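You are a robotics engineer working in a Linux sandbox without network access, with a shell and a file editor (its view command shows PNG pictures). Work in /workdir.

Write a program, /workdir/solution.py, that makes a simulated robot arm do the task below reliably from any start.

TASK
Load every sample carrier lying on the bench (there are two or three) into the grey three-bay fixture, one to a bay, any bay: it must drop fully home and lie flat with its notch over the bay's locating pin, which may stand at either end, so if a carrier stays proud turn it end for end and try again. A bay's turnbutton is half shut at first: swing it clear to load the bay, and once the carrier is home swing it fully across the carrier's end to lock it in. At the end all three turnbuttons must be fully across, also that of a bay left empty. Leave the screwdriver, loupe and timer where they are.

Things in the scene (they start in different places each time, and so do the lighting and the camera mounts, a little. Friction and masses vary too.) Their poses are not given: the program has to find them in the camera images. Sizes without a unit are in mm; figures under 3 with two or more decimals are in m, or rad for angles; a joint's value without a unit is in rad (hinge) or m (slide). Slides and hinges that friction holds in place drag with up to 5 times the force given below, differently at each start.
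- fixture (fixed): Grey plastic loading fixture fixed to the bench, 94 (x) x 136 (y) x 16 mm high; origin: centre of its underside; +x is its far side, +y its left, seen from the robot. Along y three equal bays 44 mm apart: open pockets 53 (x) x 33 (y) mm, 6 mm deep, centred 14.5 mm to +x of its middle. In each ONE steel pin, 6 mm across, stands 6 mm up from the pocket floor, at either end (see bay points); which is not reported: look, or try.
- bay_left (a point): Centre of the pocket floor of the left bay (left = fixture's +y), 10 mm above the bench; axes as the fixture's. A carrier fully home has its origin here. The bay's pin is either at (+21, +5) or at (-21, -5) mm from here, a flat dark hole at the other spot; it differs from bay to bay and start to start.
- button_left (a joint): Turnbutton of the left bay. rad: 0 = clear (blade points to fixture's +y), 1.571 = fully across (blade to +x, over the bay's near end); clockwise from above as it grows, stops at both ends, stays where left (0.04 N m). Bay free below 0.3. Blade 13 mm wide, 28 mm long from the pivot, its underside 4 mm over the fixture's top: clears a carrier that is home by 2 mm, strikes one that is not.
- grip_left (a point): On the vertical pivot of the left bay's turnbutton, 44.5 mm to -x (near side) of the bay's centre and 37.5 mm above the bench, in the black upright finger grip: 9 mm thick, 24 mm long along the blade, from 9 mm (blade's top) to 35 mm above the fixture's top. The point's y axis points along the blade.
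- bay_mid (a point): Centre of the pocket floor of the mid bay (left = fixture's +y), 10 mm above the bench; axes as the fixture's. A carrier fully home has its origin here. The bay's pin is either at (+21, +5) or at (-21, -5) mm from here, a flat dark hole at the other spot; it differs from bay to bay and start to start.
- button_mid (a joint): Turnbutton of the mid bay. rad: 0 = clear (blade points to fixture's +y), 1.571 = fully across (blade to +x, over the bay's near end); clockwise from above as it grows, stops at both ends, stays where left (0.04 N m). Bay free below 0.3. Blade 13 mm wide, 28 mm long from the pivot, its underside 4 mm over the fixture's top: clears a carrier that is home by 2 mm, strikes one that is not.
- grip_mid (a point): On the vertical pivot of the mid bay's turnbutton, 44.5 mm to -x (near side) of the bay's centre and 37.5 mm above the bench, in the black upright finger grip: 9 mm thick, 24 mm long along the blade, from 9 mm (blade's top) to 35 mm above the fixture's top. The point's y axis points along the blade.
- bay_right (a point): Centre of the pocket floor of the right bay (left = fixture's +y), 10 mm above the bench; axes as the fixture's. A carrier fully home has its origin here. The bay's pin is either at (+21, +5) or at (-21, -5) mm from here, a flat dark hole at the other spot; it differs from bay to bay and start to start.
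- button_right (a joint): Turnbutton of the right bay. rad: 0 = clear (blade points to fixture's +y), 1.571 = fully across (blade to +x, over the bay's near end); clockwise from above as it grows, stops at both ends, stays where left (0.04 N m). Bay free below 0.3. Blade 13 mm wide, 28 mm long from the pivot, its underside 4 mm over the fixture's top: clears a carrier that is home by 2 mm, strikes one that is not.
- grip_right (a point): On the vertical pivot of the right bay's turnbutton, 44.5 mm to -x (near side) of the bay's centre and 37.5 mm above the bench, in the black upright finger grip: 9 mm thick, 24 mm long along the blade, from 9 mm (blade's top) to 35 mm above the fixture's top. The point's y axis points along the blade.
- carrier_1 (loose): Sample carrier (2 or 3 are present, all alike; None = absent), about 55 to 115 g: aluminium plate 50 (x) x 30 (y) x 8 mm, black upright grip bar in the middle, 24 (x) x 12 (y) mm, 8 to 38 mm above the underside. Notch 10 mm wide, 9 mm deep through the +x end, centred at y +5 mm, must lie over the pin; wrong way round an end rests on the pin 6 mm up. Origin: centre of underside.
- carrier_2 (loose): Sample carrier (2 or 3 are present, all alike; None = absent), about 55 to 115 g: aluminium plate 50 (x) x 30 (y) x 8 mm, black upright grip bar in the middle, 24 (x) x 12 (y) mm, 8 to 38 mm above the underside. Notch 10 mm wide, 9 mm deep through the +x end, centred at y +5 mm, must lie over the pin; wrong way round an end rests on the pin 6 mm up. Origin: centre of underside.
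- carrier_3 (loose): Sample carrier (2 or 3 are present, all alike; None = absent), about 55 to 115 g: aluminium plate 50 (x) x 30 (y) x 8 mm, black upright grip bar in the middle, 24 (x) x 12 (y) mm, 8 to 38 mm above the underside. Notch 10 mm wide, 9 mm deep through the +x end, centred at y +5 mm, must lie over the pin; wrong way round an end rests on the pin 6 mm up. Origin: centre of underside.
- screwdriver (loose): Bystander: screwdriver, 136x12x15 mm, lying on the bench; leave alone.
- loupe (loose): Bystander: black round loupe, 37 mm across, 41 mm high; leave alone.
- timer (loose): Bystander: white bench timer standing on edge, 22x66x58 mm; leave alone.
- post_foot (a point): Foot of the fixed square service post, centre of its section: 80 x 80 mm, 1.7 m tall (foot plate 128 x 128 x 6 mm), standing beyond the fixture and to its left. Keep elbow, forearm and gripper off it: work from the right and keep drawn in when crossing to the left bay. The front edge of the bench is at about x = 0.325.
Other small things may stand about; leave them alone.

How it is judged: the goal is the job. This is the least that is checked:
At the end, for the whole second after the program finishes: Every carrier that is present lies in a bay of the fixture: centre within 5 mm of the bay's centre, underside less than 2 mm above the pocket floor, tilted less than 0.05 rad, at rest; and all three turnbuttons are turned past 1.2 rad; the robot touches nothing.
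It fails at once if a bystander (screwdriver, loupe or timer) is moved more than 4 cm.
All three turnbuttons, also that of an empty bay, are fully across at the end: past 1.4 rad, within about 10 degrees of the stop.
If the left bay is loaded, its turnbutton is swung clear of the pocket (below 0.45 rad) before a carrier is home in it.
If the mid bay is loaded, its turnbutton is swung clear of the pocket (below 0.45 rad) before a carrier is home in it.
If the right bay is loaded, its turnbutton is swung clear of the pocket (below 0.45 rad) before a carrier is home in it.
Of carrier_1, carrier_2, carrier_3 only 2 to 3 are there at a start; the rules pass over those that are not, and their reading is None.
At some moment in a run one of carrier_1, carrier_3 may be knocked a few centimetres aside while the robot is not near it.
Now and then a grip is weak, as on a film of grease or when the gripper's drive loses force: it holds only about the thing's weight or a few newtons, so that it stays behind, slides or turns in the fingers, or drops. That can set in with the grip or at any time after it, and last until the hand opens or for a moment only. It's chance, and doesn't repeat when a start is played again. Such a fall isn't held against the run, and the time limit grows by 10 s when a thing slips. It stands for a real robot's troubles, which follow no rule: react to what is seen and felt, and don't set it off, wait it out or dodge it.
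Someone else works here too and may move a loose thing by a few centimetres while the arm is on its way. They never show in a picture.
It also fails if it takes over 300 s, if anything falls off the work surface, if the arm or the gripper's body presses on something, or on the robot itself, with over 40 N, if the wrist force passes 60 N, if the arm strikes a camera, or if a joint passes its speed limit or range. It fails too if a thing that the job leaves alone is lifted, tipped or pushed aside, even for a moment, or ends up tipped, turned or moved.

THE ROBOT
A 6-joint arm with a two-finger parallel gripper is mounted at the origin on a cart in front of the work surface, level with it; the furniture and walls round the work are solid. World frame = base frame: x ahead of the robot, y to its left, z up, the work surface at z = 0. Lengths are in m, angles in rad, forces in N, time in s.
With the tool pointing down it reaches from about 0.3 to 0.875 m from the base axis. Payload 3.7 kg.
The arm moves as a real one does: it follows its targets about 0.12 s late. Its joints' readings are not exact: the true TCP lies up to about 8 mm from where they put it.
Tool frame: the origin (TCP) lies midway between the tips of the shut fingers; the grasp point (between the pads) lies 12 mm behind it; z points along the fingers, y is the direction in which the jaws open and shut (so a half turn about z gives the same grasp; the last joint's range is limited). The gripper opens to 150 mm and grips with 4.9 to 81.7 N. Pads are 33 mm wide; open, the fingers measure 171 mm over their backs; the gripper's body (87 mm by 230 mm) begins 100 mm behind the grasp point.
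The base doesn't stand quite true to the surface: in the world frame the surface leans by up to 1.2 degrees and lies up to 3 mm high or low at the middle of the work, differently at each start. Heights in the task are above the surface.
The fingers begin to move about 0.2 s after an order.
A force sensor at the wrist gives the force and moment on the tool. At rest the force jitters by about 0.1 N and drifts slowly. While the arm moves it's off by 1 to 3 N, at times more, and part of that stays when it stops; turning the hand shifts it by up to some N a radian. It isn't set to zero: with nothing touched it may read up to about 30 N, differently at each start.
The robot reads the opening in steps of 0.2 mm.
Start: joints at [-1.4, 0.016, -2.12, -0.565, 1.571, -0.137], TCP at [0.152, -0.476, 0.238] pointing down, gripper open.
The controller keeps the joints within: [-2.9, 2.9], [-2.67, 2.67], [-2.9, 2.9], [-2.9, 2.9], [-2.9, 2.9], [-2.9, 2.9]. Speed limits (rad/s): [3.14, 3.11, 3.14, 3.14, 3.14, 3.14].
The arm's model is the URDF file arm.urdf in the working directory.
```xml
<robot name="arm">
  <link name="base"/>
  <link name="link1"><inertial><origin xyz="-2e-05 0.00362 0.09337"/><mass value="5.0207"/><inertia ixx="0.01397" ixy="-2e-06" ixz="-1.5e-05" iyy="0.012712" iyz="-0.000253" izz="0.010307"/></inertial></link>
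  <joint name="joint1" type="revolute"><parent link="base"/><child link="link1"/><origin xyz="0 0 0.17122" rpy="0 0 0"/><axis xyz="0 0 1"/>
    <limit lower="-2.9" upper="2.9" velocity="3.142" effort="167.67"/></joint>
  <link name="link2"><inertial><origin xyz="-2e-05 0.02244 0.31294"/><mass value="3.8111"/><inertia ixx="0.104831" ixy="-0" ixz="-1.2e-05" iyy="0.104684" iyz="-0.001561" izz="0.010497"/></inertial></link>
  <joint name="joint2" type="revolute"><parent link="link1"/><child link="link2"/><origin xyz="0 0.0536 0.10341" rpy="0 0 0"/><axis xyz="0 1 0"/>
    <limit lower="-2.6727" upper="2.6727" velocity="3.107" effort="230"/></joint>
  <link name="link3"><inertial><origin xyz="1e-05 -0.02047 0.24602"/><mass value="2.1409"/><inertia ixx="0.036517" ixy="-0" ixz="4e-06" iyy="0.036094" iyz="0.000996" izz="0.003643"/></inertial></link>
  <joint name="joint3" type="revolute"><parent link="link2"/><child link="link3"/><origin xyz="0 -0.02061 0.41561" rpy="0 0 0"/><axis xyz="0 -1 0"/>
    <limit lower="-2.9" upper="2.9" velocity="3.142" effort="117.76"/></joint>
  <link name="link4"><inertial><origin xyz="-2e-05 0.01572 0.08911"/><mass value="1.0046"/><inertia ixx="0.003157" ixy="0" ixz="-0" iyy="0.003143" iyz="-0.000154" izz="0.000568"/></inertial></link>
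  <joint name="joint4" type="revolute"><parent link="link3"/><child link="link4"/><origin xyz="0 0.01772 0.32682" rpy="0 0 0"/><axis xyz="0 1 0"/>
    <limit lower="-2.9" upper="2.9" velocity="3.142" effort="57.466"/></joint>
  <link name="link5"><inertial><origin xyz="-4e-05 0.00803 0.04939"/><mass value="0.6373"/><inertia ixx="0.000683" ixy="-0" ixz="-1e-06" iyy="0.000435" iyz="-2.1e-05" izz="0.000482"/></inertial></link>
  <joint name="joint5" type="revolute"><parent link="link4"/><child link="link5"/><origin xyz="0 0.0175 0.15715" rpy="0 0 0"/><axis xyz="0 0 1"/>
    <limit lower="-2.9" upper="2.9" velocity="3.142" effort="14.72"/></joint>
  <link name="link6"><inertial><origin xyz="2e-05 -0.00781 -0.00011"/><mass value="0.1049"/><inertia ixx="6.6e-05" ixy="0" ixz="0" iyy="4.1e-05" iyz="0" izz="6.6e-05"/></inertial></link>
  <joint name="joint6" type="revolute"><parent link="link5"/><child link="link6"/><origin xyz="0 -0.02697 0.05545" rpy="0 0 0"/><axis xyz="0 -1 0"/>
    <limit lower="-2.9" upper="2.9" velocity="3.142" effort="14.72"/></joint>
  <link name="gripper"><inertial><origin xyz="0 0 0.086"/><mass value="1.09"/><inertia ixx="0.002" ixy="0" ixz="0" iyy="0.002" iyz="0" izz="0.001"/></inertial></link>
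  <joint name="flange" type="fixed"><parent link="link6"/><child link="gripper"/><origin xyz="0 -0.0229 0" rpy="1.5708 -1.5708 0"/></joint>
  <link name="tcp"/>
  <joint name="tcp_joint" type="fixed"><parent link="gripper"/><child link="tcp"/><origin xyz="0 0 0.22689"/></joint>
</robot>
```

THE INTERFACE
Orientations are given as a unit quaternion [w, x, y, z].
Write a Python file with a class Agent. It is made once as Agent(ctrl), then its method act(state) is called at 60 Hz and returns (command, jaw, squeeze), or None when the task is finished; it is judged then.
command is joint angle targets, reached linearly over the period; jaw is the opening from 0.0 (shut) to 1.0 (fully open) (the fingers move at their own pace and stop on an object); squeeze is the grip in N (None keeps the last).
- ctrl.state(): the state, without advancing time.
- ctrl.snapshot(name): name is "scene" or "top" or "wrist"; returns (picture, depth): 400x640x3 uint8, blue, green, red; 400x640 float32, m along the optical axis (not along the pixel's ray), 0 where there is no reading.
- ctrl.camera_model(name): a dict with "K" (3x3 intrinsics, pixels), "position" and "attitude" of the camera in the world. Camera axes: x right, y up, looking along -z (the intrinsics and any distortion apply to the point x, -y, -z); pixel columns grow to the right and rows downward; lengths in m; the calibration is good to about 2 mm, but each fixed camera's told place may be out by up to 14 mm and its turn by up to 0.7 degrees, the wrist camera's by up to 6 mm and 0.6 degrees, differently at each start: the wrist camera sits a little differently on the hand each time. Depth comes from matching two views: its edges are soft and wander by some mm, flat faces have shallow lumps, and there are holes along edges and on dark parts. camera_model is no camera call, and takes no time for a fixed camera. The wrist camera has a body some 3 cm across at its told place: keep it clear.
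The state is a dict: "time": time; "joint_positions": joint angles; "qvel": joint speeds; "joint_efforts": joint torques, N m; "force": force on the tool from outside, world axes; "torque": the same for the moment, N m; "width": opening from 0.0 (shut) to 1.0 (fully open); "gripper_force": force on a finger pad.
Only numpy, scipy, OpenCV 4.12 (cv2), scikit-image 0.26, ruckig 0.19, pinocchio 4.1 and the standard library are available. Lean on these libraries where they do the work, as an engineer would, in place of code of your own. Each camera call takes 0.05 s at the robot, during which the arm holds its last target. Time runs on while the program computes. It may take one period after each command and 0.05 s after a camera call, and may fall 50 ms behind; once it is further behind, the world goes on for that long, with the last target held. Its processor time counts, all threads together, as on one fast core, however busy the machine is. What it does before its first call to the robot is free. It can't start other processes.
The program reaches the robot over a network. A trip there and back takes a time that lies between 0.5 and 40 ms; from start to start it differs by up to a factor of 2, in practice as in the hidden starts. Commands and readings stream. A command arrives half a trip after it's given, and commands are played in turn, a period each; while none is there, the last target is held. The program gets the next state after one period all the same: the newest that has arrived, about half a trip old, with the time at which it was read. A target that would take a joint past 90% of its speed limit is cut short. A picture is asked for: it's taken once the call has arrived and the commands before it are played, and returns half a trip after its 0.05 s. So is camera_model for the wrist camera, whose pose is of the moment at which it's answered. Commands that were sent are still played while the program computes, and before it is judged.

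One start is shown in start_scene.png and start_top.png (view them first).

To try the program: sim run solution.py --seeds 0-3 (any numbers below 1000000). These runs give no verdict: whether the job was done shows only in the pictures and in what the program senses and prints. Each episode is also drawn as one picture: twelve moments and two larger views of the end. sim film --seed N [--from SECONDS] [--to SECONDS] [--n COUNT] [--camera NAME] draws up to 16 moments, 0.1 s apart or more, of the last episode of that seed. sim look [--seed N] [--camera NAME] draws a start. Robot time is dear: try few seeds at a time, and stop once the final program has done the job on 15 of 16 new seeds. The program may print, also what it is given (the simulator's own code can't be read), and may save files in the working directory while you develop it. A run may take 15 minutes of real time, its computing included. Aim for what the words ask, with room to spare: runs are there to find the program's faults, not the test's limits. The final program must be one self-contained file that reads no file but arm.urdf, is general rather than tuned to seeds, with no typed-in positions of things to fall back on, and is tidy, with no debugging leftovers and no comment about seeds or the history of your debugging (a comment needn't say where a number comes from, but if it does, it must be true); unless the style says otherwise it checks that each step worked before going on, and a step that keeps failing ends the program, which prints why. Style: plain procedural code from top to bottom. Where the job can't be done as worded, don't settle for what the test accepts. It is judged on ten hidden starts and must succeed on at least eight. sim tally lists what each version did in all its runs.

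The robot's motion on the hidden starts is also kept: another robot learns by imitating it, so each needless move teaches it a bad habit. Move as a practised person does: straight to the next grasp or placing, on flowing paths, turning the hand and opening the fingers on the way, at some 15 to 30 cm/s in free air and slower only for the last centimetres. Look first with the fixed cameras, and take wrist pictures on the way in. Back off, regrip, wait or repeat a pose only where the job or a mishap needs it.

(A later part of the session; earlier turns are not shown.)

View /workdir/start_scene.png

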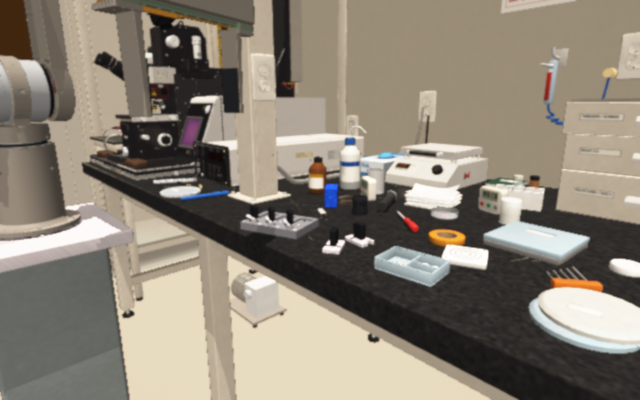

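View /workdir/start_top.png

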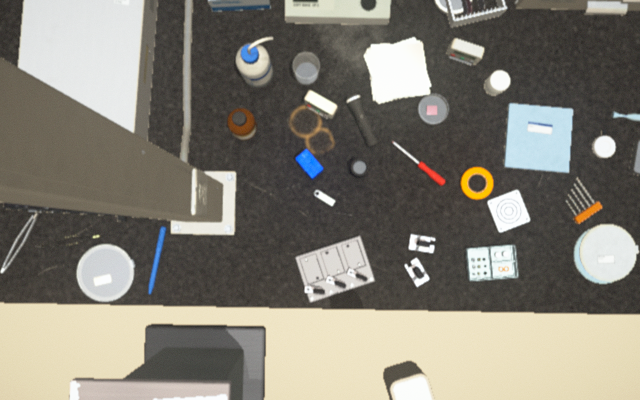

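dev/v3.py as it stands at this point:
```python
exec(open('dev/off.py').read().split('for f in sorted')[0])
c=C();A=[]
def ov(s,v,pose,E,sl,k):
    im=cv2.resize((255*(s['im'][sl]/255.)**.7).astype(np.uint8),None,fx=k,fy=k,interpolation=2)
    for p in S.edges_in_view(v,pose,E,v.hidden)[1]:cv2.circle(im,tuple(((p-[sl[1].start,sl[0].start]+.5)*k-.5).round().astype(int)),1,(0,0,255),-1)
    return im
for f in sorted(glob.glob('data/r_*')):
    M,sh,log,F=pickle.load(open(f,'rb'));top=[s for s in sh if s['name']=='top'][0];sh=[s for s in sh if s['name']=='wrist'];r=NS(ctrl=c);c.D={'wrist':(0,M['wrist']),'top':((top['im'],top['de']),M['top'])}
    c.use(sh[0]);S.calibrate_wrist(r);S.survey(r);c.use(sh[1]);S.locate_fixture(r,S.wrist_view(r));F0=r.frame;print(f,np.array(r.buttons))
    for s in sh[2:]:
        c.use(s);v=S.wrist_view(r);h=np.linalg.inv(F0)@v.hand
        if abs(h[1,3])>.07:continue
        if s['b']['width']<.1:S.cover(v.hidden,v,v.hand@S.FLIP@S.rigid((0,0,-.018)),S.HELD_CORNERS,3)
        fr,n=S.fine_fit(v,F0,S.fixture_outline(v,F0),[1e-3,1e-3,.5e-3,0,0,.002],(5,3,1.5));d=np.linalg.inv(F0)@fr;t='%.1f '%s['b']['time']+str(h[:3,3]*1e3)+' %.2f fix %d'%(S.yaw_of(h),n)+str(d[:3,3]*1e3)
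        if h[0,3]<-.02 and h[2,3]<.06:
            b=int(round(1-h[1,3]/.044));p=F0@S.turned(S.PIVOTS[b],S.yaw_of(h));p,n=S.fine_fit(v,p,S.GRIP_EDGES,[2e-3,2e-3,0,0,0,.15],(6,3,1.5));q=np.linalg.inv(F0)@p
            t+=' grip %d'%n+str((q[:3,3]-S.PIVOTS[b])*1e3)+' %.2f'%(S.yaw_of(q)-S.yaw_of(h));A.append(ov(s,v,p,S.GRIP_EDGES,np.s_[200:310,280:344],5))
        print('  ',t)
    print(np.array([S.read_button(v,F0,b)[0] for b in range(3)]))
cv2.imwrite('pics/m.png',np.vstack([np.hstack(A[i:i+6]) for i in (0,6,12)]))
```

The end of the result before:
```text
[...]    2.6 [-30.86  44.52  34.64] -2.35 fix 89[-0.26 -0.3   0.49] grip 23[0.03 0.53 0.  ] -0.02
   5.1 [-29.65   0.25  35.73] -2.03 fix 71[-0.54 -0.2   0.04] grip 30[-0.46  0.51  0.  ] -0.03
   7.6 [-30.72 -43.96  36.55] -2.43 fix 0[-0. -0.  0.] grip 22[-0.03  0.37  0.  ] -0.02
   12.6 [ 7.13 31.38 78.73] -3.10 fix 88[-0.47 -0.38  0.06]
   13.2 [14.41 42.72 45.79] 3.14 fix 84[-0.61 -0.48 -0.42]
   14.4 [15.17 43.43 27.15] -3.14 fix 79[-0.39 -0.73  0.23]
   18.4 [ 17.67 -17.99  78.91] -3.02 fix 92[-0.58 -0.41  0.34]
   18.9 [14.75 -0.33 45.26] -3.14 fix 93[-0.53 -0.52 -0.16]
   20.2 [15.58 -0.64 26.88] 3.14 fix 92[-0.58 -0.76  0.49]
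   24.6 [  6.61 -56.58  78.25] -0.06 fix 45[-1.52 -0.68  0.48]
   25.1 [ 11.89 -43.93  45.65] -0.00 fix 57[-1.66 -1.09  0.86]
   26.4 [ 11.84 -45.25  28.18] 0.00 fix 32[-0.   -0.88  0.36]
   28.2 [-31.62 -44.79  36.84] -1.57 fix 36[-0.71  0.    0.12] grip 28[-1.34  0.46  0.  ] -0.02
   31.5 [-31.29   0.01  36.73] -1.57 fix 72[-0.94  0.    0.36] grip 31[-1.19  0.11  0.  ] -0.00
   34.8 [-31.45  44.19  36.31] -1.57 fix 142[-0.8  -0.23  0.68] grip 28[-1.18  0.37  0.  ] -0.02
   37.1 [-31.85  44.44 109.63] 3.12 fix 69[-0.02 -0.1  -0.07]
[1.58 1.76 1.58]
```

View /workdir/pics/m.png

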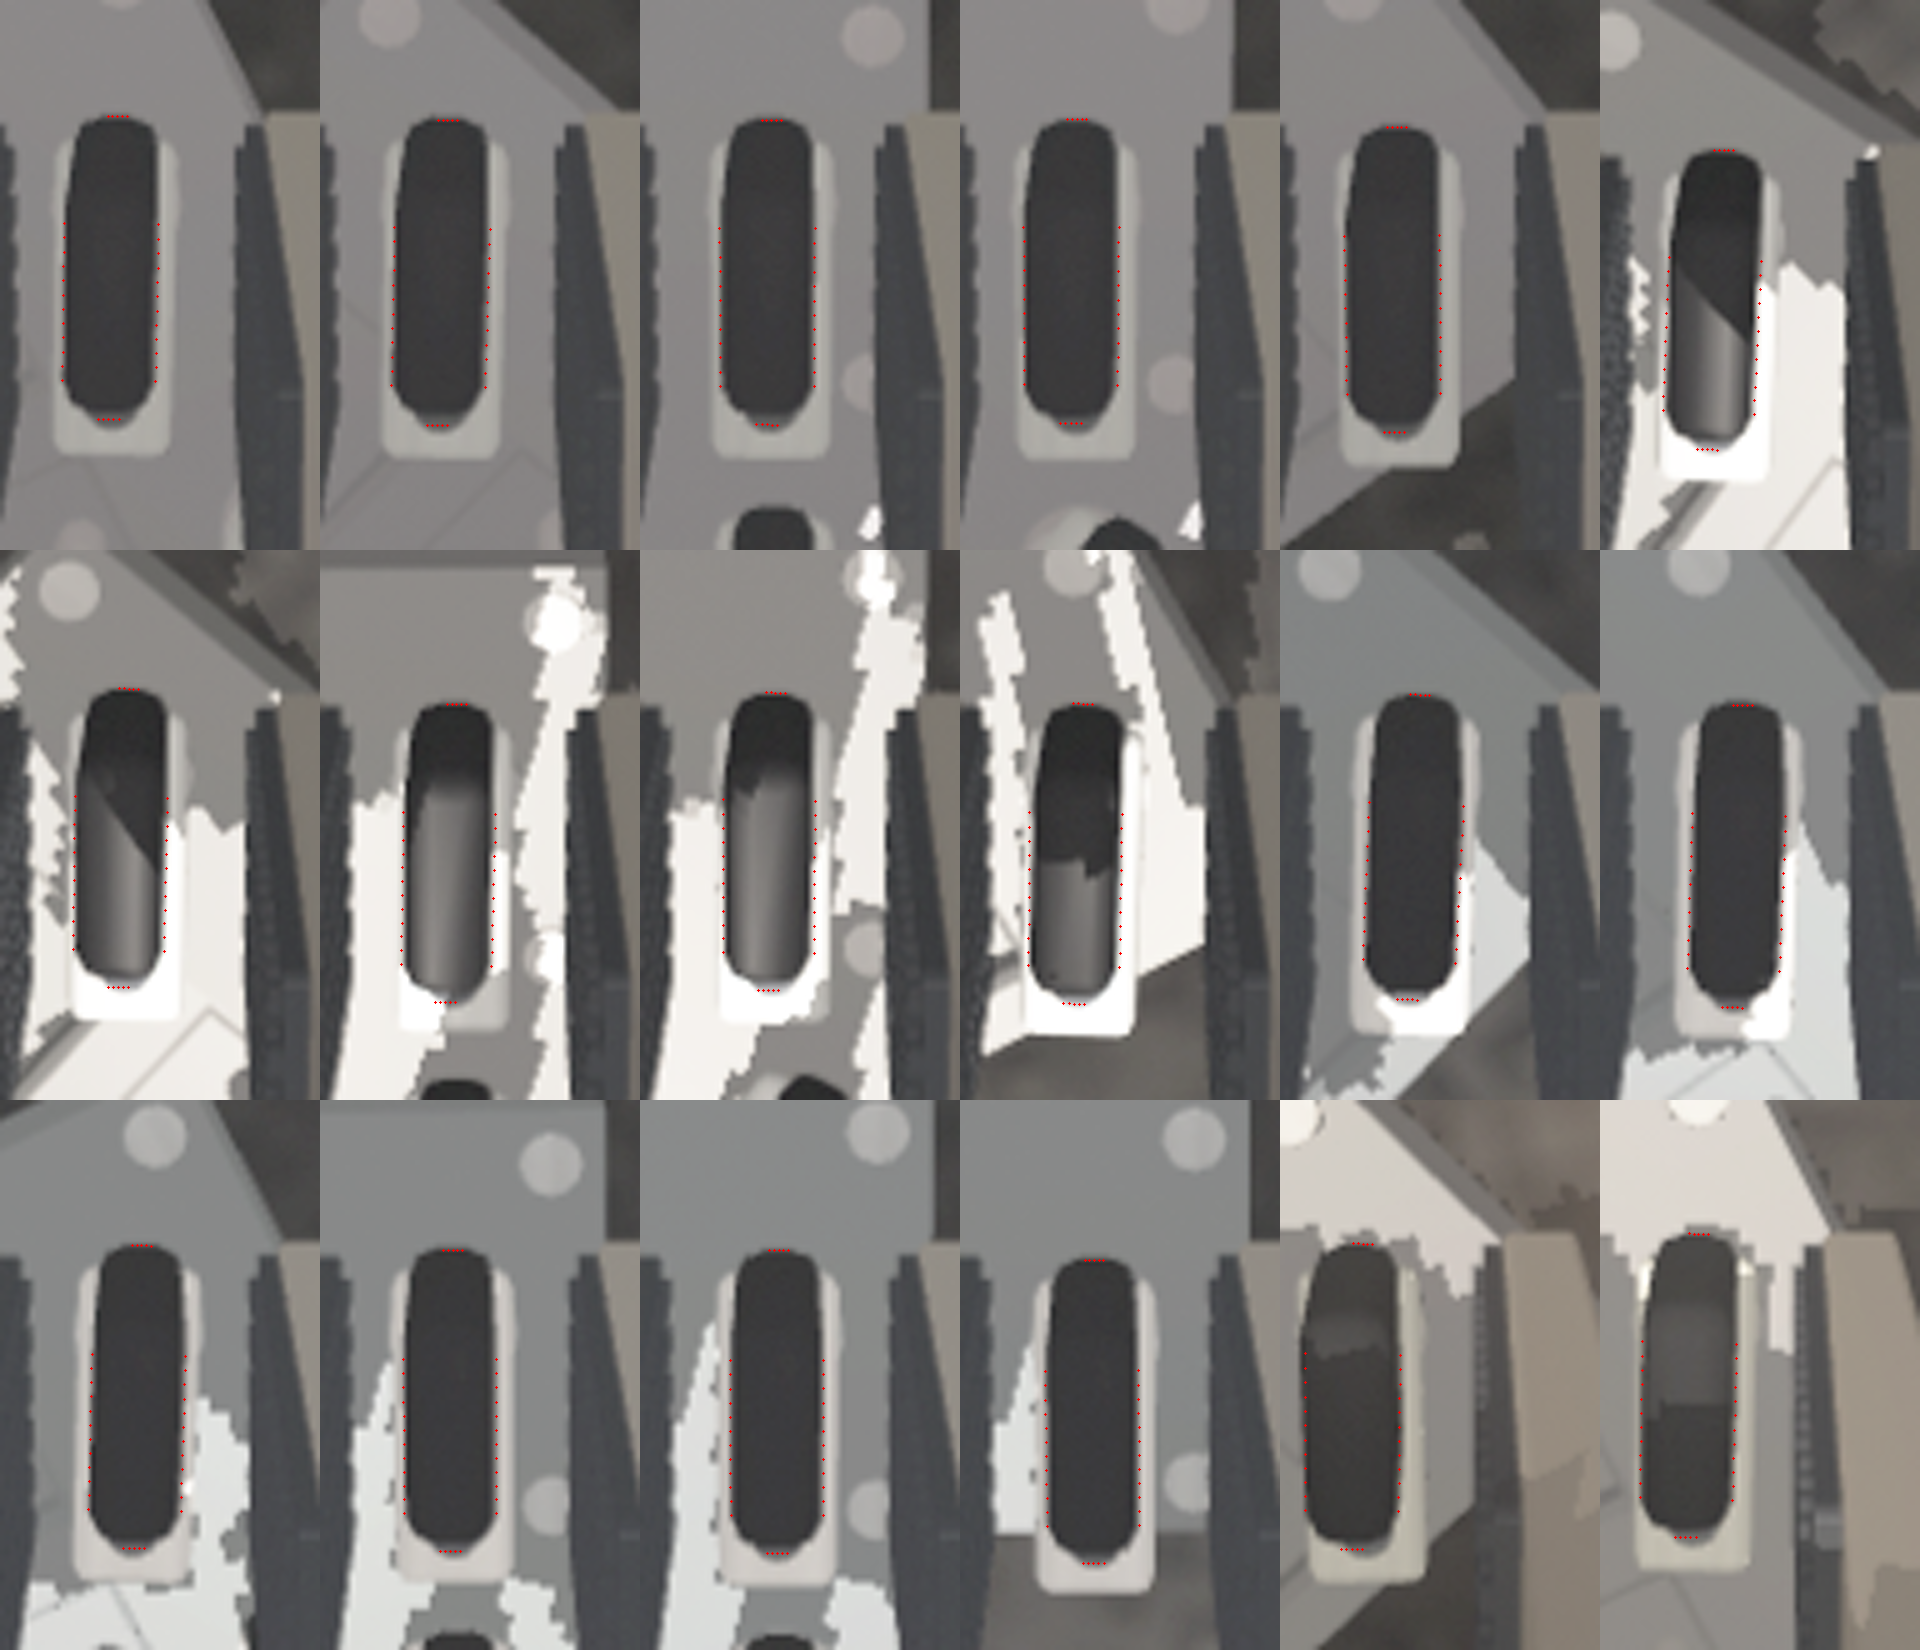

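```bash
cd /workdir; cat > dev/v4.py <<'E'
exec(open('dev/v3.py').read().split('for f in sorted(glob')[0])
for f,ts in(('472004',(13.4,25.8,25.2)),('449777',(17.2,)),('483945',(25.1,24.6))):
    M,sh,log,F=pickle.load(open('data/r_%s.pk'%f,'rb'));top=[s for s in sh if s['name']=='top'][0];sh=[s for s in sh if s['name']=='wrist'];r=NS(ctrl=c);c.D={'wrist':(0,M['wrist']),'top':((top['im'],top['de']),M['top'])}
    c.use(sh[0]);S.calibrate_wrist(r);S.survey(r);c.use(sh[1]);S.locate_fixture(r,S.wrist_view(r));F0=r.frame
    for t in ts:
        s=min(sh,key=lambda s:abs(s['b']['time']-t));c.use(s);v=S.wrist_view(r);S.cover(v.hidden,v,v.hand@S.FLIP@S.rigid((0,0,-.018)),S.HELD_CORNERS,3)
        fr,n=S.fine_fit(v,F0,S.fixture_outline(v,F0),[1e-3,1e-3,.5e-3,0,0,.002],(5,3,1.5));lo=S.FIXTURE_EDGES[S.FIXTURE_EDGES[:,2,0]>0].copy();lo[:,0,2]=0
        A.append(ov(s,v,fr,np.vstack([S.FIXTURE_EDGES,lo]),np.s_[140:360,80:560],2))
cv2.imwrite('pics/m.png',np.vstack([np.hstack(A[i:i+2]) for i in (0,2,4)]))
E
python dev/v4.py
```

View /workdir/pics/m.png

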